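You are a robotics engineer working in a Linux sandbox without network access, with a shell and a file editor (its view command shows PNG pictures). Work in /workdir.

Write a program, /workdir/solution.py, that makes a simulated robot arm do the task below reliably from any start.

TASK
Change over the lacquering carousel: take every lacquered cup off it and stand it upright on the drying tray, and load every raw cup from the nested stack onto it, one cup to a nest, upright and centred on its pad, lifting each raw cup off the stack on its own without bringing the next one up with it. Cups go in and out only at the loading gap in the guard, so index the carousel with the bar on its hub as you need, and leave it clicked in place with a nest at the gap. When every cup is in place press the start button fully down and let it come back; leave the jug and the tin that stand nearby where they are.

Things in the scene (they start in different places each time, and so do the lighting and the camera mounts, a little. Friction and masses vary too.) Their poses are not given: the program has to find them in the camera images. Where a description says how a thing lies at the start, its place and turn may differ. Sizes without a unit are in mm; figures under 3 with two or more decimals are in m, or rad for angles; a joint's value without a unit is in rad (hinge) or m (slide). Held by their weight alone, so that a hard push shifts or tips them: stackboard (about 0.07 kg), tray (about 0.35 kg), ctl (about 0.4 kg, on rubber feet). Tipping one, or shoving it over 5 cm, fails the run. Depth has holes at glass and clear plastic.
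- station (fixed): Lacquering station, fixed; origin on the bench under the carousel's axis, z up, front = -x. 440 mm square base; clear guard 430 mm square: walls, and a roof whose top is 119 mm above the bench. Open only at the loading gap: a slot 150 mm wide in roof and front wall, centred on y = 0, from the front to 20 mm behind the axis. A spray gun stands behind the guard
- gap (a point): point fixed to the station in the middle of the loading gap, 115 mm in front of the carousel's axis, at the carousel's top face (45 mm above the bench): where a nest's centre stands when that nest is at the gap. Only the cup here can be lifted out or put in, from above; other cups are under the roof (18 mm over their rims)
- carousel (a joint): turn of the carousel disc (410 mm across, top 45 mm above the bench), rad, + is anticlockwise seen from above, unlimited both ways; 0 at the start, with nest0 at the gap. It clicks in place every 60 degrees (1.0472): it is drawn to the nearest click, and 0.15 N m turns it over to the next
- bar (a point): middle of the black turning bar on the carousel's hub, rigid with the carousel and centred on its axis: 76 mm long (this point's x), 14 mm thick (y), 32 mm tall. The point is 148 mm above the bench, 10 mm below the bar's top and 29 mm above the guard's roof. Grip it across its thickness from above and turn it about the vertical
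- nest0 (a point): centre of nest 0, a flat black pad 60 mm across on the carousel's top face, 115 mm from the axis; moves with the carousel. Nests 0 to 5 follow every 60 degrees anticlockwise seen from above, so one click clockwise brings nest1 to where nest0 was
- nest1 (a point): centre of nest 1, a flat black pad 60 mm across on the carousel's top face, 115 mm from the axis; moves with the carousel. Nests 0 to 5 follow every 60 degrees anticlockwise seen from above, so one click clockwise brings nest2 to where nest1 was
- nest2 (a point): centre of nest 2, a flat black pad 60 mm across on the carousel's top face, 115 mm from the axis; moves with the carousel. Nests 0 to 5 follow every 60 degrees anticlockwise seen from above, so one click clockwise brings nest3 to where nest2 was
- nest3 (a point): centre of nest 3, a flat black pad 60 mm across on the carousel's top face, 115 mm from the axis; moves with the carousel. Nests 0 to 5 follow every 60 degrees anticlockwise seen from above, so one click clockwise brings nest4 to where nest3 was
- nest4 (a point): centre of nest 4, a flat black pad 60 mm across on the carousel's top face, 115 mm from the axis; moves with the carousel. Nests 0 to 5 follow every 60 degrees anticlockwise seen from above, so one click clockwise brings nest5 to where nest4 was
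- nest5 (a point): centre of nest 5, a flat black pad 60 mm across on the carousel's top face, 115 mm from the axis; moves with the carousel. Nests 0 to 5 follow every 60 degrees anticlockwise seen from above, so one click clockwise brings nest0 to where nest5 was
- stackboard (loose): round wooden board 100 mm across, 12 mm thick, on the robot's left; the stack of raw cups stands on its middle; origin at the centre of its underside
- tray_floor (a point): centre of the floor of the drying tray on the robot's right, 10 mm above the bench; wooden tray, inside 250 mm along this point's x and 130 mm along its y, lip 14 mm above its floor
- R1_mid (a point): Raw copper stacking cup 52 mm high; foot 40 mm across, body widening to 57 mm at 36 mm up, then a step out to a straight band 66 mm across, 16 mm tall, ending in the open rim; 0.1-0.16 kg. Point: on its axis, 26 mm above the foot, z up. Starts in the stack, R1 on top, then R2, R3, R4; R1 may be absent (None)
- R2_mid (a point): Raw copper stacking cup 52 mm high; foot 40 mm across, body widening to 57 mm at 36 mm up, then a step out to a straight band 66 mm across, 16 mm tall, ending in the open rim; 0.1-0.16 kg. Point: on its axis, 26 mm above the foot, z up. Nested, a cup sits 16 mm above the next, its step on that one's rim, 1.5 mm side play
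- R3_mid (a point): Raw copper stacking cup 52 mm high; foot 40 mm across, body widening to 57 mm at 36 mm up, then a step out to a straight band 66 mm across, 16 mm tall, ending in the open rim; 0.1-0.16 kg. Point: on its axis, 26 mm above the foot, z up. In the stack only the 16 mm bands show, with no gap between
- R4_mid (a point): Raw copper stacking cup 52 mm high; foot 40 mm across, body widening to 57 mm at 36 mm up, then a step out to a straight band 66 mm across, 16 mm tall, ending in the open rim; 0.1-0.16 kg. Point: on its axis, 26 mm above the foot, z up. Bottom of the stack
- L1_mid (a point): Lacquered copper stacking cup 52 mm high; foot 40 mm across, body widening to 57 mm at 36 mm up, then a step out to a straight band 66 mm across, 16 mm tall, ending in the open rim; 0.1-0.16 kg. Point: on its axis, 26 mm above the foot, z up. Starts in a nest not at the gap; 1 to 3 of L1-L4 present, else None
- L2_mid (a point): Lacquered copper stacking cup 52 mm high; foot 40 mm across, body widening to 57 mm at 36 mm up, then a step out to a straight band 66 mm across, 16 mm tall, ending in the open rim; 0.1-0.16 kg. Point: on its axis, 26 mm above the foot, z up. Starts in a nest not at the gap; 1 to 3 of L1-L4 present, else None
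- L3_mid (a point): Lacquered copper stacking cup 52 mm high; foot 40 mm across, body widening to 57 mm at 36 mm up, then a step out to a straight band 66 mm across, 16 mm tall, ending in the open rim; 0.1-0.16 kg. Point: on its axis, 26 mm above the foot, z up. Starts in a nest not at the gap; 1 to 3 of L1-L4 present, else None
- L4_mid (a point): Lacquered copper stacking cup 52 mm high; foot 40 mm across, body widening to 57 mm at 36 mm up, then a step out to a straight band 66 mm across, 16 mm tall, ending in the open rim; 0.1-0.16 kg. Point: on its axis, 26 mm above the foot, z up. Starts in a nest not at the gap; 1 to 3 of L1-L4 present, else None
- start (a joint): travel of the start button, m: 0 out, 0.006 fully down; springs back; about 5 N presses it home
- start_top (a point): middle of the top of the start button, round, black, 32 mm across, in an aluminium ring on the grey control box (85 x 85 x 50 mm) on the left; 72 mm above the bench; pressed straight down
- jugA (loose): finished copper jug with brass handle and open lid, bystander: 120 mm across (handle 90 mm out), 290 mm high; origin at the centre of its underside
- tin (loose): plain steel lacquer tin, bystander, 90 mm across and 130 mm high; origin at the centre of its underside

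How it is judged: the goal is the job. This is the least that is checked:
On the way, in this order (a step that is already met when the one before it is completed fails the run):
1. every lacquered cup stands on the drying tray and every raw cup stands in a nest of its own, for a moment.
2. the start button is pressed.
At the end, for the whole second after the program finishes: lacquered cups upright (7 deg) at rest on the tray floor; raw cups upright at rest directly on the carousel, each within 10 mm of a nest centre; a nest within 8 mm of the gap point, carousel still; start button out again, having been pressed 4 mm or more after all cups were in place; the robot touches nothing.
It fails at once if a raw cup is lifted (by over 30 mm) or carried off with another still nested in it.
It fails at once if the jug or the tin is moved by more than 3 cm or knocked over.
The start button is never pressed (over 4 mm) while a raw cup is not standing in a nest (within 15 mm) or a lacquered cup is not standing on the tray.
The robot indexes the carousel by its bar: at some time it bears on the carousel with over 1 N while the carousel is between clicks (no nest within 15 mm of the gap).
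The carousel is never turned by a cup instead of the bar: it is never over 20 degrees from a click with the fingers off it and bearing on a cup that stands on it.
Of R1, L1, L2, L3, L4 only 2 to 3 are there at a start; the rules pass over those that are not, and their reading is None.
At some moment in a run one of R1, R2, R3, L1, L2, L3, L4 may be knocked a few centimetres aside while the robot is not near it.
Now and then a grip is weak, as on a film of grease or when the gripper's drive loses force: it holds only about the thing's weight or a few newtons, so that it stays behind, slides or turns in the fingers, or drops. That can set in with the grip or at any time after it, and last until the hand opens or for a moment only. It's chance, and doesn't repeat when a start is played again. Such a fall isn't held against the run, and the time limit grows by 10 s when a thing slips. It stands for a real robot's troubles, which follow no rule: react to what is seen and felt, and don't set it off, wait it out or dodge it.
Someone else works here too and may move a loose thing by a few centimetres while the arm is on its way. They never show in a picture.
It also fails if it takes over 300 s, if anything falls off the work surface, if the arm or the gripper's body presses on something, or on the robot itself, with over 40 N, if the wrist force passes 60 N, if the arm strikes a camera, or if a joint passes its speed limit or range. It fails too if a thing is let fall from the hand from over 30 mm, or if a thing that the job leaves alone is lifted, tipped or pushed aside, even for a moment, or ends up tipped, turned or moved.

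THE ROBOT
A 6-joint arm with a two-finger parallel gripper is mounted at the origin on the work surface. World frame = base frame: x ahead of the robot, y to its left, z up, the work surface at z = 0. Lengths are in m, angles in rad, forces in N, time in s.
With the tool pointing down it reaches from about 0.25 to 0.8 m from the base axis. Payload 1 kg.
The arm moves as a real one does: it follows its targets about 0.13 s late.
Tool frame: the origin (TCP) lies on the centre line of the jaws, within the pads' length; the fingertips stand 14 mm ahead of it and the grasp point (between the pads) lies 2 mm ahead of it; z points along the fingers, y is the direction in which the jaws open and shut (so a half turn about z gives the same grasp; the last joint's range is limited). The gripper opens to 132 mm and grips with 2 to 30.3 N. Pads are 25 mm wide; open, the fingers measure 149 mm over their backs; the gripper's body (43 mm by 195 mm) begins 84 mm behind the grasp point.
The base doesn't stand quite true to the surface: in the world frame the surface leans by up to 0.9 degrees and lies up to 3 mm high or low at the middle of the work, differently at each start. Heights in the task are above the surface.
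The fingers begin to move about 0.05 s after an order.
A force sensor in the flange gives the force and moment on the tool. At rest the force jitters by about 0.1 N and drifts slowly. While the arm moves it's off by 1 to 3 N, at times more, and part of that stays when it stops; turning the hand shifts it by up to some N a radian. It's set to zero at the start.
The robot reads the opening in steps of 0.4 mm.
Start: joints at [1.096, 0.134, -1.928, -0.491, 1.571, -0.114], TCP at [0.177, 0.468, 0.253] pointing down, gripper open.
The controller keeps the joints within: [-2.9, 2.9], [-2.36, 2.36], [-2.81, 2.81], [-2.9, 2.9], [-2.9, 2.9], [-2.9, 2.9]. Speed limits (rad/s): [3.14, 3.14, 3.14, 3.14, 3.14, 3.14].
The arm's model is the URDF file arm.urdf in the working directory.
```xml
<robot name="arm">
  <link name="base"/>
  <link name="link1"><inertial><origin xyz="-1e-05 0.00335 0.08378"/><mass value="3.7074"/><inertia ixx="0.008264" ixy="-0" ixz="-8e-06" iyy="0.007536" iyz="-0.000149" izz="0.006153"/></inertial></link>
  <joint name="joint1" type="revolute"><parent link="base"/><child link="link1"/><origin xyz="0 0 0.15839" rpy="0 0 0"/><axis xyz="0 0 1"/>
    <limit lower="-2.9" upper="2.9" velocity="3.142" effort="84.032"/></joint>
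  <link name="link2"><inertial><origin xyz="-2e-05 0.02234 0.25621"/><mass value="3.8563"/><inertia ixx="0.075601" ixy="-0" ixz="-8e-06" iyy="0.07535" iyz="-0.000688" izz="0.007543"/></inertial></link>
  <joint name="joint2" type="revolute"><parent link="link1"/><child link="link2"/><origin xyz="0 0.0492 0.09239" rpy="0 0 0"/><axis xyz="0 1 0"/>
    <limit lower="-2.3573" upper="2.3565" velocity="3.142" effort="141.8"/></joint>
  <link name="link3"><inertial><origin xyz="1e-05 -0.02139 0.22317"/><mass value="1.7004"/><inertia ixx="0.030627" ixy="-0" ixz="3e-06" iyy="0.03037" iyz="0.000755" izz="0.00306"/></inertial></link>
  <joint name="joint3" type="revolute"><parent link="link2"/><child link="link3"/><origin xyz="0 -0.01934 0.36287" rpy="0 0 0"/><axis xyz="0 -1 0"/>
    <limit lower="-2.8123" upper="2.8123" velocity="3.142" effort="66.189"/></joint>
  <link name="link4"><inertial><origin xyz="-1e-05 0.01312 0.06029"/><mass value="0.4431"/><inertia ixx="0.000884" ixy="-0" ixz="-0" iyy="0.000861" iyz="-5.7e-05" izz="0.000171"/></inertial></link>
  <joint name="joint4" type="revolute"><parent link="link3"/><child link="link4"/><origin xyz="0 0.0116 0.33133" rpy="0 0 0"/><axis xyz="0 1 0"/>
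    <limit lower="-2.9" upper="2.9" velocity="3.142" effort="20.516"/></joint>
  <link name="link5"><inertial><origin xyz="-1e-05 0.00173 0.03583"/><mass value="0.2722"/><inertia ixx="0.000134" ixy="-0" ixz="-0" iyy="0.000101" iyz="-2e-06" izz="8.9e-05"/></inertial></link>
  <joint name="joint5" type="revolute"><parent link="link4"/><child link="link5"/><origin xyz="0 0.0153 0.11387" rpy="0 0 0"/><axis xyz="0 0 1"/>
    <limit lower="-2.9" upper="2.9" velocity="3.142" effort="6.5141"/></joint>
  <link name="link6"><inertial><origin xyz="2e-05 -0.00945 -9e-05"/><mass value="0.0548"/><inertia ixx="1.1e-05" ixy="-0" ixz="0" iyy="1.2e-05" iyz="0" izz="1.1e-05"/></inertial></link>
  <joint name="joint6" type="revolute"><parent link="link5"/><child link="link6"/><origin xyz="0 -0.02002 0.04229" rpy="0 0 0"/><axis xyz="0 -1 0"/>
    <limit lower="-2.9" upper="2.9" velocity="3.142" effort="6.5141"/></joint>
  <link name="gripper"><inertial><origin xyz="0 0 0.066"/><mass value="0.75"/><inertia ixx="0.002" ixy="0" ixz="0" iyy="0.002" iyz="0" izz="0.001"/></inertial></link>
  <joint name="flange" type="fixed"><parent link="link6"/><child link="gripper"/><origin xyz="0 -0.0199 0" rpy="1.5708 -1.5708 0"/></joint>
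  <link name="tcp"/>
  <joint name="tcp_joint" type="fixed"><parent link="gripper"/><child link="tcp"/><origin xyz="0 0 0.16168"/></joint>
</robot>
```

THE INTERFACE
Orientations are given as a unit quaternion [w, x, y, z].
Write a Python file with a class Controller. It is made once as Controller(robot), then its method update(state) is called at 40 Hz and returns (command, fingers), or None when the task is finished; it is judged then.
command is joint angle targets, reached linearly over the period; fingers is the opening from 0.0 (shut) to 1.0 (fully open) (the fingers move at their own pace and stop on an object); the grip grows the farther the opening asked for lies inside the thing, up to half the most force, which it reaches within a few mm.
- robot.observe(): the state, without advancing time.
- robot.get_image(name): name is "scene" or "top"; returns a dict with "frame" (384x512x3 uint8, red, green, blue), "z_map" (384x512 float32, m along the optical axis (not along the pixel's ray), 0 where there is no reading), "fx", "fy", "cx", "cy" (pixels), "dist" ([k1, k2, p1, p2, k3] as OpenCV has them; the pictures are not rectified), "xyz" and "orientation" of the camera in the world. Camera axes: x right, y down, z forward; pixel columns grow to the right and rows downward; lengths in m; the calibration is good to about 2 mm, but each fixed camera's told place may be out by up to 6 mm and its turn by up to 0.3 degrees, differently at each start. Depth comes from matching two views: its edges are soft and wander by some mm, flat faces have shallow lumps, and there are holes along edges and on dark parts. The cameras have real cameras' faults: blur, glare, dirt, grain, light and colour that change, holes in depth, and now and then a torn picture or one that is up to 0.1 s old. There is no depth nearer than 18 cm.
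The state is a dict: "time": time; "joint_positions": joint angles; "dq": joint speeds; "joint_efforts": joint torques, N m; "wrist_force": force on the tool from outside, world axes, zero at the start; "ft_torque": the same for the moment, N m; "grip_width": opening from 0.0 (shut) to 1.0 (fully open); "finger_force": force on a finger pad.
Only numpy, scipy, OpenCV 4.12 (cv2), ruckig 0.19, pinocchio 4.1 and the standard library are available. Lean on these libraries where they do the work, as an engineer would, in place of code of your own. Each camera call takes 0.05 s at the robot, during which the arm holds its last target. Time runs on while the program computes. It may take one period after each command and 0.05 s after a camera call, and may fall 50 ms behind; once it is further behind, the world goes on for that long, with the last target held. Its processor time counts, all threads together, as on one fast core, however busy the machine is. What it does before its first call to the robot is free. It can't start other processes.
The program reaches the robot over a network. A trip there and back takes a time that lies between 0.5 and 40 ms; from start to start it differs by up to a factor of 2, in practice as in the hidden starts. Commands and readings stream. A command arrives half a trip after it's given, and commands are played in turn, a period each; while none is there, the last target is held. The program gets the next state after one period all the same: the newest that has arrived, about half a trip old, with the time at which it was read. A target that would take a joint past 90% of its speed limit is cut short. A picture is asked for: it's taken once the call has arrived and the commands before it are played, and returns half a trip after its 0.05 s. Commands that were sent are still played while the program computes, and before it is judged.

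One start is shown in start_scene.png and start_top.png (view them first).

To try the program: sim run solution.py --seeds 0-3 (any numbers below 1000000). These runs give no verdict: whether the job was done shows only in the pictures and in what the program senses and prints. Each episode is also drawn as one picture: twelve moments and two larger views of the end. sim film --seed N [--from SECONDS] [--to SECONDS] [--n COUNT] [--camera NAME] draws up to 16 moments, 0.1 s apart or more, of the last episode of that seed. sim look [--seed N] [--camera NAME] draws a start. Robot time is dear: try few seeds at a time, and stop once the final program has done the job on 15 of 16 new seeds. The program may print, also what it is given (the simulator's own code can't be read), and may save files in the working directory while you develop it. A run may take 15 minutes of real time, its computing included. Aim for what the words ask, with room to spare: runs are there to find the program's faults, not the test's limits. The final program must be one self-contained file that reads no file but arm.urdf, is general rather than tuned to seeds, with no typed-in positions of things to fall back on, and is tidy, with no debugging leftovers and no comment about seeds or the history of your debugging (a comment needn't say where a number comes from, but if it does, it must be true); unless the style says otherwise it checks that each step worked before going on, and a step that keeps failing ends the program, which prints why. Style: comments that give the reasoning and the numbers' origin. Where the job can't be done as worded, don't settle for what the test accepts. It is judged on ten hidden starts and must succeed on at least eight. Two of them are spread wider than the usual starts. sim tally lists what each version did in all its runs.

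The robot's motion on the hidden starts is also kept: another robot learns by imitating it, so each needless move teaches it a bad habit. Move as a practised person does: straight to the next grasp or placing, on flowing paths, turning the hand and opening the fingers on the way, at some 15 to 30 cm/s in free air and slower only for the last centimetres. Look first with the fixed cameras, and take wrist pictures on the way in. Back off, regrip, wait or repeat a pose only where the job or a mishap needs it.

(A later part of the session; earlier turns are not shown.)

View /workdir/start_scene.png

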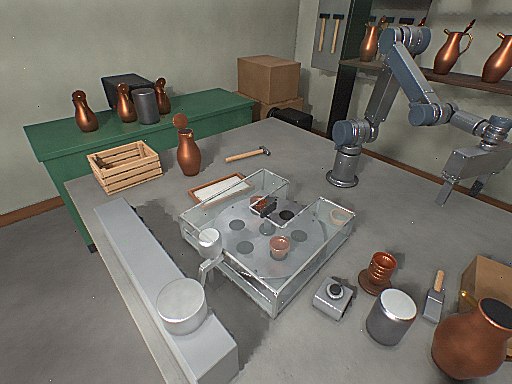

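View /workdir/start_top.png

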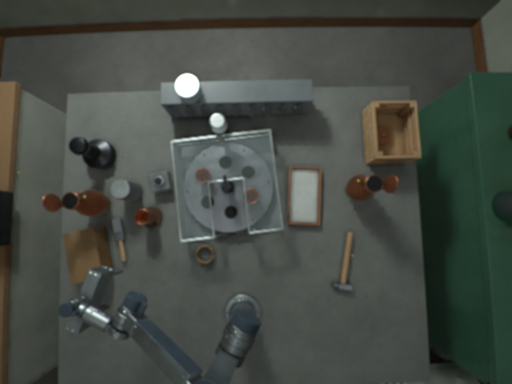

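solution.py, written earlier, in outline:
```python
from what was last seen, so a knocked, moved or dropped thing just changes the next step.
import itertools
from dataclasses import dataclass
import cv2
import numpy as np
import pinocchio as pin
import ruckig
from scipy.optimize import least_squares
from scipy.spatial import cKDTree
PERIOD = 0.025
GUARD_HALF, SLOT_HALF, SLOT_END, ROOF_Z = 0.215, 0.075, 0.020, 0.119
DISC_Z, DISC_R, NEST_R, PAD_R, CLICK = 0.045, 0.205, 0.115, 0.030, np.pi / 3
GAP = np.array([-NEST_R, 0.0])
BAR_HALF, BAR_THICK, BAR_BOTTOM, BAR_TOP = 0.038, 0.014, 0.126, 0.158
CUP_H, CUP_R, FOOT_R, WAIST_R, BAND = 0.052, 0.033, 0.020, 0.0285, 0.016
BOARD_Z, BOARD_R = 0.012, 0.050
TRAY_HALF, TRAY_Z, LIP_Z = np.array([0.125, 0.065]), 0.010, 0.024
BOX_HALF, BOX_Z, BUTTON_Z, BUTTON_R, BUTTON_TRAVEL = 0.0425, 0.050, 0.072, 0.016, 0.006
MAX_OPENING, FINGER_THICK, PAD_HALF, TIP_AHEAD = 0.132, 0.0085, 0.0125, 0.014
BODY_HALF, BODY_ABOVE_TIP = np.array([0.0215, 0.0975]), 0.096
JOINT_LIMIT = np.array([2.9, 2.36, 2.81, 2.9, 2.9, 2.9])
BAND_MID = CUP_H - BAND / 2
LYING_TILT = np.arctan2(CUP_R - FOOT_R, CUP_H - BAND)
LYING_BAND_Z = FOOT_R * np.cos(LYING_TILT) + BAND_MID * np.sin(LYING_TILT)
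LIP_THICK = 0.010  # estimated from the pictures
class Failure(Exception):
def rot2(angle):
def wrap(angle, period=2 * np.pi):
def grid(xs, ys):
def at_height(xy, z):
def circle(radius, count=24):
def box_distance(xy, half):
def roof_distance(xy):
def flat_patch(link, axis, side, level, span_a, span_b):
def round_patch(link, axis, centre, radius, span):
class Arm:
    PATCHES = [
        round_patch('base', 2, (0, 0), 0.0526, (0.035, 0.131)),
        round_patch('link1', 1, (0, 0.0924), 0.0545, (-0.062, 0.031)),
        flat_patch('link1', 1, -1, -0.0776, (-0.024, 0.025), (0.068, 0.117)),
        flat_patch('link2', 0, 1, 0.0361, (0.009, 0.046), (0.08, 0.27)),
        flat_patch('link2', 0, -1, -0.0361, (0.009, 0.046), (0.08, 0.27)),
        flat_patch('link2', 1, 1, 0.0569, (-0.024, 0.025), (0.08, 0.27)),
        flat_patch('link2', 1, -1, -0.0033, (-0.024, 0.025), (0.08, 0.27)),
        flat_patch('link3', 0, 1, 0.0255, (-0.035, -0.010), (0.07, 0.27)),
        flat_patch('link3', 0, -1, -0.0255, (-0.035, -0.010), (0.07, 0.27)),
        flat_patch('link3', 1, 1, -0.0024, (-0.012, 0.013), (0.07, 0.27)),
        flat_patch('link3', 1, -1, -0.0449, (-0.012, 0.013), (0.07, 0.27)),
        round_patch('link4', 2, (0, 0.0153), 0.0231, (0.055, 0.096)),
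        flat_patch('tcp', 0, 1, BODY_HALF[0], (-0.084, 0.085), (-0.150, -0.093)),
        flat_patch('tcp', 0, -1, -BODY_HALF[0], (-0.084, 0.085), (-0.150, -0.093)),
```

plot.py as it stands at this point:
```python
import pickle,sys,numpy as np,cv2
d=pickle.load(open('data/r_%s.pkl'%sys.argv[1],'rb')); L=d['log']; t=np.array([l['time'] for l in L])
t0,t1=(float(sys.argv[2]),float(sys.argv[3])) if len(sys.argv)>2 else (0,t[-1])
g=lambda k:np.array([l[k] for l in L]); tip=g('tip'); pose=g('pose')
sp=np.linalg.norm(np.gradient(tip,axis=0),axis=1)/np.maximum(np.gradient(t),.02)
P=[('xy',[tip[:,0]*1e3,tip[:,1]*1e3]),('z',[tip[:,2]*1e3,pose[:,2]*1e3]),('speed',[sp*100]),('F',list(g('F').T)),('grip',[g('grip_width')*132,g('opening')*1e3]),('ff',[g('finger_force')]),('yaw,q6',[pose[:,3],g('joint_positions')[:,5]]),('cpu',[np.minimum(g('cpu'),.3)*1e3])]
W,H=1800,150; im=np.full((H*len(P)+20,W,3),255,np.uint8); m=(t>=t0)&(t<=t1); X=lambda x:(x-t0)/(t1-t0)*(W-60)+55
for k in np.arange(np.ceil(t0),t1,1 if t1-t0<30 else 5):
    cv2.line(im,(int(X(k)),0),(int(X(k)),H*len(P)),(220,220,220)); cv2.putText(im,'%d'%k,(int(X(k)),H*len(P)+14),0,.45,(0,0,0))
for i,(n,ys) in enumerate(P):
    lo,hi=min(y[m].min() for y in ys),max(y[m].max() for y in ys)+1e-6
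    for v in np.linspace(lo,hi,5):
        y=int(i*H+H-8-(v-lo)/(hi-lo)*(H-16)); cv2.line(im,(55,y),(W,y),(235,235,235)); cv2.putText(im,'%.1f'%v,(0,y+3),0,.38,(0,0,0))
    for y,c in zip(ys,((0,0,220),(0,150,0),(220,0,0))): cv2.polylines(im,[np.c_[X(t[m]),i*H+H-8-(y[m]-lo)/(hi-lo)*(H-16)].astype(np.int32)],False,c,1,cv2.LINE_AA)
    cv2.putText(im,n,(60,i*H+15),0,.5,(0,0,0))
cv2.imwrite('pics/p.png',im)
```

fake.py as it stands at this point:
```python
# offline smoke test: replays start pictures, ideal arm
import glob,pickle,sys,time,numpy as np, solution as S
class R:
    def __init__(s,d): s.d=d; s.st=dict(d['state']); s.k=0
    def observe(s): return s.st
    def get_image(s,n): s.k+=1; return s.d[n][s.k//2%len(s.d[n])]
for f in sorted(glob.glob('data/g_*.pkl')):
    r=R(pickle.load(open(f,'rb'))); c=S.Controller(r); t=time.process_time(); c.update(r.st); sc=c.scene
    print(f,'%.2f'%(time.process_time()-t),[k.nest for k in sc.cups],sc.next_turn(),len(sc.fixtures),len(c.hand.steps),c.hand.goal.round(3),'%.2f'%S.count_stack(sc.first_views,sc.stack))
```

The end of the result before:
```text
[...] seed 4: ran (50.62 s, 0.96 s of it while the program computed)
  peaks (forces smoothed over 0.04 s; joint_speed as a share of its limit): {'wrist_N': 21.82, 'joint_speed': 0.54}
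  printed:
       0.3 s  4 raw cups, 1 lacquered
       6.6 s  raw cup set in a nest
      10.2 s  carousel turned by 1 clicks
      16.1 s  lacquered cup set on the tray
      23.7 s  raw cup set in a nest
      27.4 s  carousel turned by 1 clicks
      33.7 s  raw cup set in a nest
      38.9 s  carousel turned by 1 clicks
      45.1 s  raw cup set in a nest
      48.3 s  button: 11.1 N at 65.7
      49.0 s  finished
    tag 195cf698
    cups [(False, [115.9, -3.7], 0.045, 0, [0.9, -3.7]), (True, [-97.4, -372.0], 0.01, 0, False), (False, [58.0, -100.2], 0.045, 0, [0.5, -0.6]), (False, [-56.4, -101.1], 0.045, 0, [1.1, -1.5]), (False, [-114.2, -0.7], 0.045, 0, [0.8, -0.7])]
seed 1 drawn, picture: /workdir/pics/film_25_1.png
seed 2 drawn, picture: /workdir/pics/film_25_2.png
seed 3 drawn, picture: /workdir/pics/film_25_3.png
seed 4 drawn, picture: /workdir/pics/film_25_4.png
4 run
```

```bash
cd /workdir; cat > looks.py <<'E'
import pickle,sys,numpy as np,cv2
np.set_printoptions(precision=1,suppress=True,linewidth=200)
d=pickle.load(open('data/r_%s.pkl'%sys.argv[1],'rb')); T=[]
t0,t1=float(sys.argv[2]),float(sys.argv[3])
for end,n,hang,sc in d['looks']:
    ims=d['images'][end-n:end]; t=ims[0][2]['time']
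    if t0<=t<=t1:
        print('%.1f'%t,[i[0] for i in ims],'before:',sc['stacked'],sc['stack']*1e3,[('L' if c['lacquered'] else 'R')+str(c['xy']*1e3)+'m'*c['misses'] for c in sc['cups']])
        for nme,im,st in ims:
            f=im['frame'][...,::-1]; f=f[120:270,120:380] if nme=='top' else f[150:300,150:410]
            f=cv2.resize(f,None,fx=2.3,fy=2.3,interpolation=cv2.INTER_CUBIC); cv2.putText(f,'%.1f'%t,(5,20),0,.7,(0,255,255),2); T.append(f)
T=T[:15]; T+=[T[0]*0]*(-len(T)%3); cv2.imwrite('pics/l.png',np.vstack([np.hstack(T[i:i+3]) for i in range(0,len(T),3)]))
E
python3 looks.py 1992124e 19 71 ; python3 looks.py 1992124e 37 62 >/dev/null; python3 plot.py 1992124e 28 71
```

View /workdir/pics/l.png

View /workdir/pics/p.png

View /workdir/pics/film_25_2.png

```text
20.6 ['scene'] before: 2 [-92.2 394.4] ['L[115.2  -0.4]', 'L[-58.   98.5]', 'R[-57.5 -99.6]', 'L[ -24.  -479.2]']
21.4 ['top', 'scene'] before: 2 [-92.5 392.1] ['L[115.2  -0.4]', 'L[-58.   98.5]', 'R[-57.5 -99.6]', 'L[ -24.  -479.2]']
29.8 ['scene'] before: 1 [-92.5 392.1] ['L[59.3 97.7]', 'L[-114.8   -0.5]', 'R[  52.7 -102.6]', 'L[ -24.  -479.2]', 'R[-57.5 -99.6]']
33.4 ['top'] before: 1 [-92.5 392.1] ['L[59.3 97.7]', 'R[  52.7 -102.6]', 'L[ -24.  -479.2]', 'R[-57.5 -99.6]']
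34.8 ['top'] before: 1 [-92.5 392.1] ['L[59.3 97.7]', 'R[  52.7 -102.6]', 'L[ -27.3 -477.9]', 'R[-57.5 -99.6]', 'L[-103.8 -471.8]']
38.7 ['scene'] before: 1 [-94.5 393.7] ['L[59.3 97.7]', 'R[  52.7 -102.6]', 'L[ -27.3 -477.9]', 'R[-57.5 -99.6]', 'L[-103.8 -471.8]']
39.7 ['top', 'scene'] before: 1 [-94.5 391.7] ['L[59.3 97.7]', 'R[  52.7 -102.6]', 'L[ -27.3 -477.9]', 'R[-57.5 -99.6]', 'L[-103.8 -471.8]']
49.6 ['scene'] before: 0 [-94.5 391.7] ['L[ 56.1 -99.3]', 'R[-114.1    6.6]', 'L[ -27.3 -477.9]', 'R[-58.   99.3]', 'L[-103.8 -471.8]', 'R[57.5 99.6]']
57.9 ['scene'] before: 0 [-94.5 391.7] ['L[-114.    1.]', 'L[ -27.3 -477.9]', 'R[115.1   0.6]', 'L[-103.8 -471.8]', 'R[ 57.5 -99.6]', 'R[57.5 99.6]']
58.9 ['scene'] before: 0 [-94.5 391.7] ['L[-144.   -40.6]', 'L[ -27.3 -477.9]', 'R[115.1   0.6]', 'L[-103.8 -471.8]', 'R[ 57.5 -99.6]', 'R[57.5 99.6]']
63.6 ['top'] before: 0 [-94.5 391.7] ['L[ -27.3 -477.9]', 'R[115.1   0.6]', 'L[-103.8 -471.8]', 'R[ 57.5 -99.6]', 'R[57.5 99.6]']
63.6 ['top', 'scene'] before: 0 [-94.5 391.7] ['L[ -27.3 -477.9]', 'R[115.1   0.6]', 'L[-103.8 -471.8]', 'R[ 57.5 -99.6]', 'R[57.5 99.6]']
65.0 ['top'] before: 0 [-94.5 391.7] ['L[ -24.6 -476.4]', 'R[115.1   0.6]', 'L[-104.8 -468.3]', 'R[ 57.5 -99.6]', 'R[57.5 99.6]', 'L[  55.9 -485.7]']
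68.8 ['top', 'scene'] before: 0 [-94.5 391.7] ['L[ -24.6 -476.4]', 'R[115.1   0.6]', 'L[-104.8 -468.3]', 'R[ 57.5 -99.6]', 'R[57.5 99.6]', 'L[  55.9 -485.7]']
70.8 ['top', 'scene'] before: 0 [-94.5 391.7] ['L[ -25.8 -477.3]', 'R[112.4  -1.5]', 'L[-104.3 -469.2]', 'R[ 55. -99.]', 'R[56.3 98. ]', 'L[  54.9 -481.6]']
```

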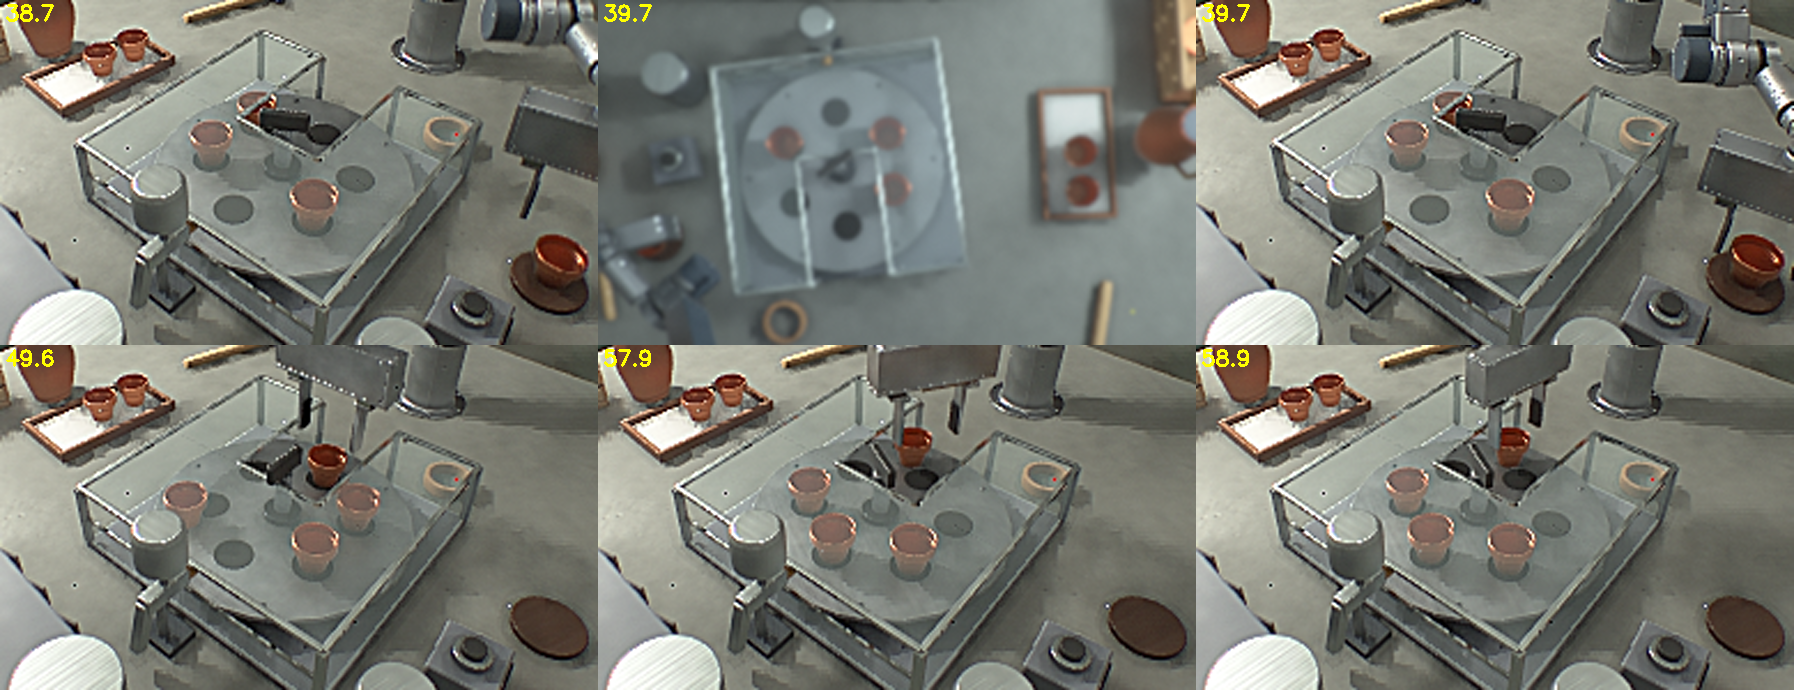

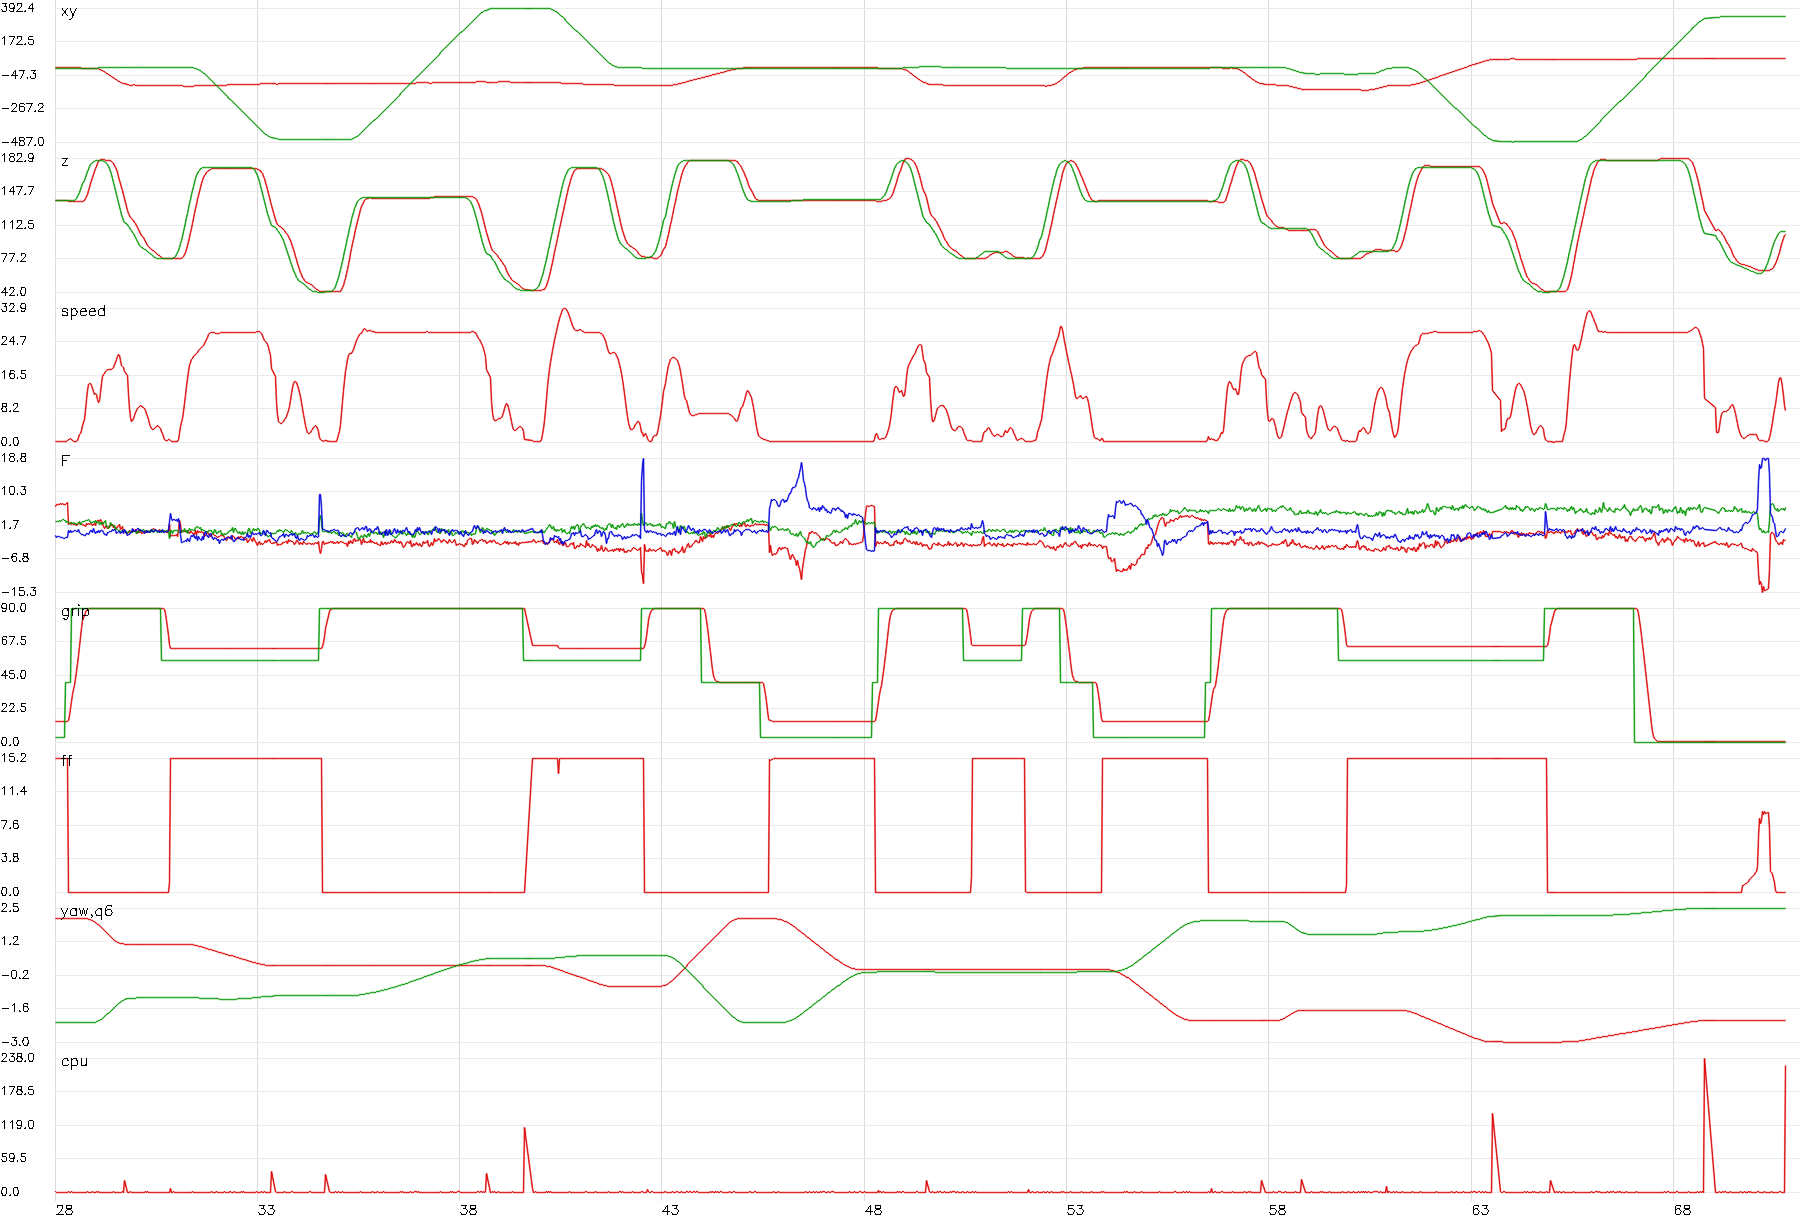

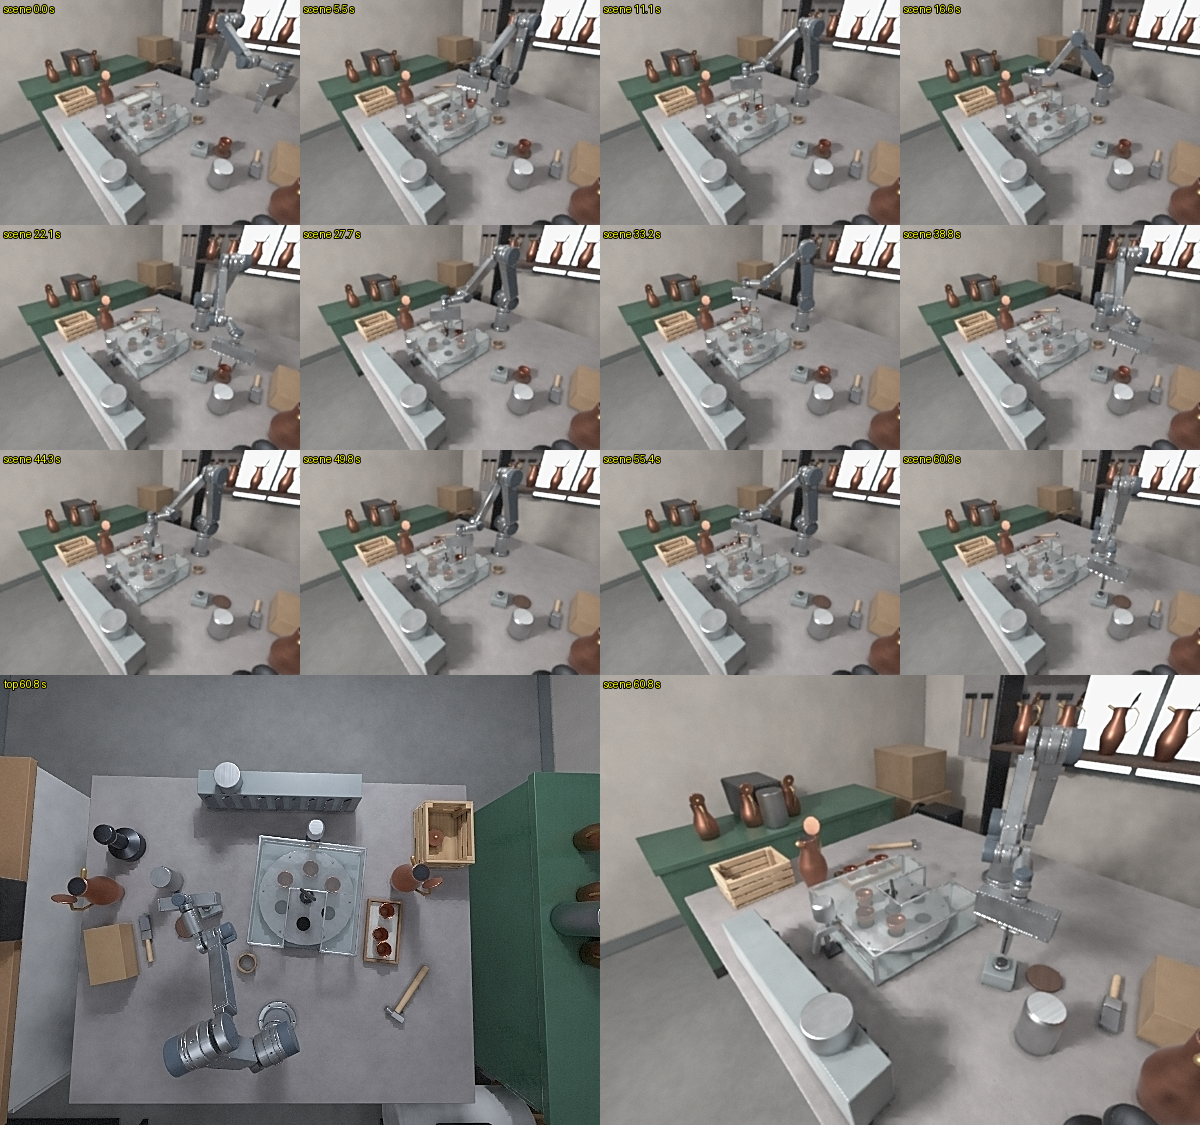

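```bash
cd /workdir; cat > replay.py <<'E'
import pickle,glob,numpy as np,copy,io,contextlib, solution as S
from solution import *
np.set_printoptions(precision=1,suppress=True,linewidth=220)
class R:
    def __init__(s,ims): s.ims=ims; s.k=0
    def observe(s): return s.ims[max(0,s.k-1)][2]
    def get_image(s,n):
        s.k+=1; assert s.ims[s.k-1][0]==n; return s.ims[s.k-1][1]
def replay(tag):
    d=pickle.load(open('data/r_%s.pkl'%tag,'rb')); r=R(d['images']); c=S.Controller(r)
    with contextlib.redirect_stdout(io.StringIO()): c.set_up()
    yield 0,c,c.scene.first_views,d
    for end,n,hang,sc in d['looks']:
        r.k=end-n; c.hand.hang=hang; v=c.look(*[i[0] for i in d['images'][end-n:end]])
        for k in('stack','board','stacked','turned','button'): setattr(c.scene,k,sc[k])
        c.scene.tray=Match(**sc['tray']); c.scene.cups=[Cup(**x) for x in sc['cups']]
        yield r.observe()['time'],c,v,d
TAGS=[f[7:-4] for f in sorted(glob.glob('data/r_*.pkl'))]
E
cat > t3.py <<'E'
from replay import *
for tag,t in (('191c9ea2',14.5),('18f58c67',23.7)):
    L=pickle.load(open('data/r_%s.pkl'%tag,'rb'))['log']; l=min(L,key=lambda l:abs(l['time']-t)); print(l['tip']*1e3, min(L,key=lambda l:abs(l['time']-t-2.5))['tip']*1e3)
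for tag in TAGS[:]:
    if tag=='19b18e73': continue
    for t,c,v,d in replay(tag):
        sc=c.scene; tip=c.arm.tip(c.robot.observe()['joint_positions'])
        if sc.stacked and (np.linalg.norm(tip[:2]-sc.stack)<.02 or tip[1]<-.2 or t==0):
            s='%s %5.1f n=%d tipz %3.0f count %s'%(tag,t,sc.stacked,tip[2]*1e3,['%s %.2f'%(x.name,count_stack([x],sc.stack)) for x in v])
            m=spot_cup(v[-1:],sc.stack,.012,.054,[],sc.stacked,board_rings(sc.board,.058)); xy,p=fit_cup(v[-1].cloud(sc.stack,.1,.125),sc.stack,.012,sc.stacked,.049)
            print(s,'outline',(m.xy-sc.stack)*1e3,'%.1f'%m.score,'depth',(xy-sc.stack)*1e3,len(p))
E
cat > t4.py <<'E'
from replay import *
import fake_lib
res={}
for c in fake_lib.starts():
    sc=c.scene
    for cup in sc.cups:
        p=nest_place(cup.nest)
        for v in sc.first_views:
            u=v.camera.pose.translation[:2]-p; u/=np.linalg.norm(u)
            for name,lift,ign in (('base',0,0),('ign12',0,.012),('ign20',0,.02)):
                ig=np.vstack([at_height(p+circle(.036),.045-.01),at_height(p+circle(.03),.045+ign-.012)]) if ign else None
                solid=cup_rings(at_height(p,.045))
                if ign: solid[:24]=at_height(p+circle(.02+ign*.236),.045+ign/2)
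                m=search([copper_cue(v,p,.03,.077,solid,sc.screens(cup),None)],p,.03,.072,.003)
                if m.score>.7: e=m.xy-p; res.setdefault((v.name,name,cup.nest==1),[]).append([e@u*1e3,(e[1]*u[0]-e[0]*u[1])*1e3,m.score])
for k in sorted(res): print(k,len(res[k]),np.mean(res[k],0),np.std(res[k],0))
E
cat > fake_lib.py <<'E'
import glob,pickle,io,contextlib,solution as S
class R:
    def __init__(s,d): s.d=d; s.st=dict(d['state']); s.k=0
    def observe(s): return s.st
    def get_image(s,n): s.k+=1; return s.d[n][s.k//2%len(s.d[n])]
def starts():
    for f in sorted(glob.glob('data/g_*.pkl')):
        c=S.Controller(R(pickle.load(open(f,'rb'))))
        with contextlib.redirect_stdout(io.StringIO()): c.set_up()
        yield c
E
export OMP_NUM_THREADS=1 OPENBLAS_NUM_THREADS=1; python3 t3.py; python3 t4.py
```

```text
[-122.9 -246.6  171.8] [-108.2 -346.4   42. ]
[ -98.5 -234.2  173. ] [ -92.7 -445.5   68.1]
18f58c67   0.0 n=4 tipz 244 count ['top 4.04', 'scene 3.98'] outline [ 0.4 -0.5] 3.0 depth [0.7 0. ] 432
18f58c67   2.3 n=4 tipz 147 count ['scene 3.98'] outline [ 0.8 -0.5] 3.1 depth [ 0.5 -0.4] 402
18f58c67   3.2 n=4 tipz 102 count ['top nan', 'scene 3.97'] outline [-0.2  0.4] 3.1 depth [ 1.6 -0.5] 371
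18f58c67  12.1 n=3 tipz 130 count ['scene 2.95'] outline [-0.5 -0.1] 3.1 depth [0.4 2.2] 341
18f58c67  13.0 n=3 tipz  86 count ['top nan', 'scene 2.91'] outline [0.2 0. ] 3.3 depth [ 1.7 -1.9] 303
18f58c67  24.7 n=2 tipz 122 count ['top 1.98'] outline [-1.8 -0.3] 3.7 depth [-0.7  0.5] 164
18f58c67  25.6 n=2 tipz 120 count ['top 1.79'] outline [-2.1 -0.3] 3.8 depth [-0.8  0. ] 143
18f58c67  26.9 n=2 tipz  42 count ['top 1.94'] outline [-1.8 -0.2] 3.7 depth [0.7 0.7] 169
18f58c67  30.6 n=2 tipz 111 count ['scene 1.93'] outline [ 0.3 -1.5] 2.9 depth [ 1.5 -0.6] 277
18f58c67  31.5 n=2 tipz  70 count ['top nan', 'scene 1.94'] outline [-1.9 -0.1] 3.0 depth [0.  1.2] 282
18f58c67  40.4 n=1 tipz  98 count ['scene 0.96'] outline [-2.3 -1.8] 2.8 depth [-2.5  0.3] 207
18f58c67  41.4 n=1 tipz  44 count ['top nan', 'scene nan'] outline [-0.1 -0.7] 3.2 depth [ 2.2 -0.7] 191
191c9ea2   0.0 n=3 tipz 234 count ['top 3.13', 'scene 3.06'] outline [ 0.2 -0.2] 3.1 depth [-0.4 -0.5] 442
191c9ea2   2.3 n=3 tipz 129 count ['scene 3.03'] outline [ 0.2 -0.3] 3.3 depth [ 0.8 -1.1] 444
191c9ea2   3.3 n=3 tipz  86 count ['top nan', 'scene 3.05'] outline [-0.4  0.7] 3.1 depth [-0.5 -0.7] 397
191c9ea2  14.9 n=2 tipz 122 count ['top 2.14'] outline [-2.5  1.5] 3.2 depth [3.2 3.8] 163
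191c9ea2  15.8 n=2 tipz 124 count ['top 1.97'] outline [-2.9  1.4] 3.3 depth [2.4 2.2] 161
191c9ea2  17.1 n=2 tipz  42 count ['top 2.10'] outline [-2.5  1.7] 3.2 depth [2.8 2.4] 170
191c9ea2  21.1 n=2 tipz 109 count ['scene 2.02'] outline [-1.  -1.9] 3.0 depth [-1.2 -1.9] 371
191c9ea2  22.0 n=2 tipz  70 count ['top nan', 'scene 2.09'] outline [-0.2 -0.1] 3.1 depth [-0.2 -0.6] 367
191c9ea2  33.8 n=1 tipz 123 count ['top 1.00'] outline [-2.  -0.7] 3.6 depth [2.4 0.3] 95
191c9ea2  35.1 n=1 tipz  42 count ['top 1.23'] outline [-0.1 -1.2] 3.6 depth [ 1.  -0.7] 99
191c9ea2  39.0 n=1 tipz  95 count ['scene 1.05'] outline [-1.8  0.2] 3.0 depth [-1.3 -1.1] 268
191c9ea2  40.0 n=1 tipz  44 count ['top nan', 'scene 1.10'] outline [-0.6  0.8] 2.8 depth [1.1 0.5] 277
195cf698   0.0 n=4 tipz 233 count ['top 3.93', 'scene 4.11'] outline [ 0. -1.] 2.8 depth [-0.  -0.6] 506
195cf698   2.6 n=4 tipz 142 count ['scene 4.07'] outline [-0.1 -0.7] 3.0 depth [-1.1 -0. ] 480
195cf698   3.5 n=4 tipz 102 count ['top nan', 'scene 4.02'] outline [-0.2 -0.1] 3.1 depth [0.1 0.4] 445
195cf698  14.8 n=3 tipz 123 count ['top 2.97'] outline [0.5 4.3] 3.0 depth [2.1 2.7] 181
195cf698  16.2 n=3 tipz  42 count ['top 3.07'] outline [0.6 4.4] 3.0 depth [0.7 2.5] 184
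195cf698  19.7 n=3 tipz 125 count ['scene 3.12'] outline [-0.3 -3.9] 2.8 depth [-0.7 -3. ] 407
195cf698  20.6 n=3 tipz  86 count ['top nan', 'scene 3.08'] outline [-0.3 -0.4] 2.8 depth [1.2 0.3] 408
195cf698  29.8 n=2 tipz 111 count ['scene 2.11'] outline [-0.  -0.8] 3.1 depth [-0.5  0.4] 314
195cf698  30.7 n=2 tipz  70 count ['top nan', 'scene nan'] outline [ 1.5 -1.3] 1.7 depth [1.3 1.7] 264
195cf698  41.2 n=1 tipz  97 count ['scene 1.12'] outline [-2.1 -1.8] 2.9 depth [ 1.1 -0.8] 224
195cf698  42.2 n=1 tipz  44 count ['top nan', 'scene nan'] outline [ 5.3 -2.5] 0.9 depth [0.8 1.2] 203
1992124e   0.0 n=3 tipz 234 count ['top 3.07', 'scene 3.04'] outline [-0.8 -2.3] 2.9 depth [ 0.  -0.3] 542
1992124e   2.5 n=3 tipz 126 count ['scene 3.02'] outline [-0.8 -1.9] 2.9 depth [ 0.4 -0.9] 524
1992124e   3.4 n=3 tipz  86 count ['top nan', 'scene 2.98'] outline [-0.1 -0.3] 3.2 depth [0.3 0.1] 487
1992124e  15.2 n=2 tipz 122 count ['top 1.98'] outline [-0.2  4.9] 3.5 depth [-0.1  0.9] 163
1992124e  16.5 n=2 tipz  42 count ['top 2.01'] outline [-0.2  4.9] 3.4 depth [-0.4  1.5] 173
1992124e  20.6 n=2 tipz 112 count ['scene 1.97'] outline [-1.1 -3.2] 3.0 depth [ 0.6 -1.4] 435
1992124e  21.5 n=2 tipz  70 count ['top nan', 'scene nan'] outline [ 0.3 -1.7] 2.8 depth [ 1.1 -0. ] 390
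1992124e  33.4 n=1 tipz 122 count ['top 1.13'] outline [-2.1  3.9] 3.7 depth [-1.2 -1.2] 90
1992124e  34.8 n=1 tipz  42 count ['top 1.18'] outline [-2.1  3.9] 3.7 depth [-1.8 -0.8] 104
1992124e  38.7 n=1 tipz  94 count ['scene 1.02'] outline [-0.6 -2.7] 3.2 depth [ 0.6 -1.4] 325
1992124e  39.7 n=1 tipz  44 count ['top nan', 'scene nan'] outline [ 0.  -0.3] 3.1 depth [0.9 1.1] 316
('scene', 'base', False) 26 [-2.4 -0.1  2.5] [1.3 0.6 0.3]
('scene', 'base', True) 4 [-1.8 -0.3  2.1] [2.5 0.7 0.8]
('scene', 'ign12', False) 26 [-1.6 -0.1  2.5] [1.4 0.6 0.3]
('scene', 'ign12', True) 4 [-1.7 -0.3  2.1] [2.6 0.7 0.7]
('scene', 'ign20', False) 26 [-1.2 -0.   2.4] [1.3 0.7 0.3]
('scene', 'ign20', True) 4 [-1.7 -0.2  2.1] [2.6 0.6 0.7]
('top', 'base', False) 25 [ 0.5 -0.6  2. ] [0.8 0.8 0.4]
('top', 'base', True) 5 [-0.4 -0.   2.1] [0.7 0.7 0.4]
('top', 'ign12', False) 25 [ 0.5 -0.6  2. ] [0.8 0.8 0.4]
('top', 'ign12', True) 5 [-0.4 -0.   2.1] [0.7 0.7 0.4]
('top', 'ign20', False) 25 [ 0.5 -0.6  2. ] [0.8 0.8 0.4]
('top', 'ign20', True) 5 [-0.4 -0.   2.1] [0.7 0.7 0.4]
```

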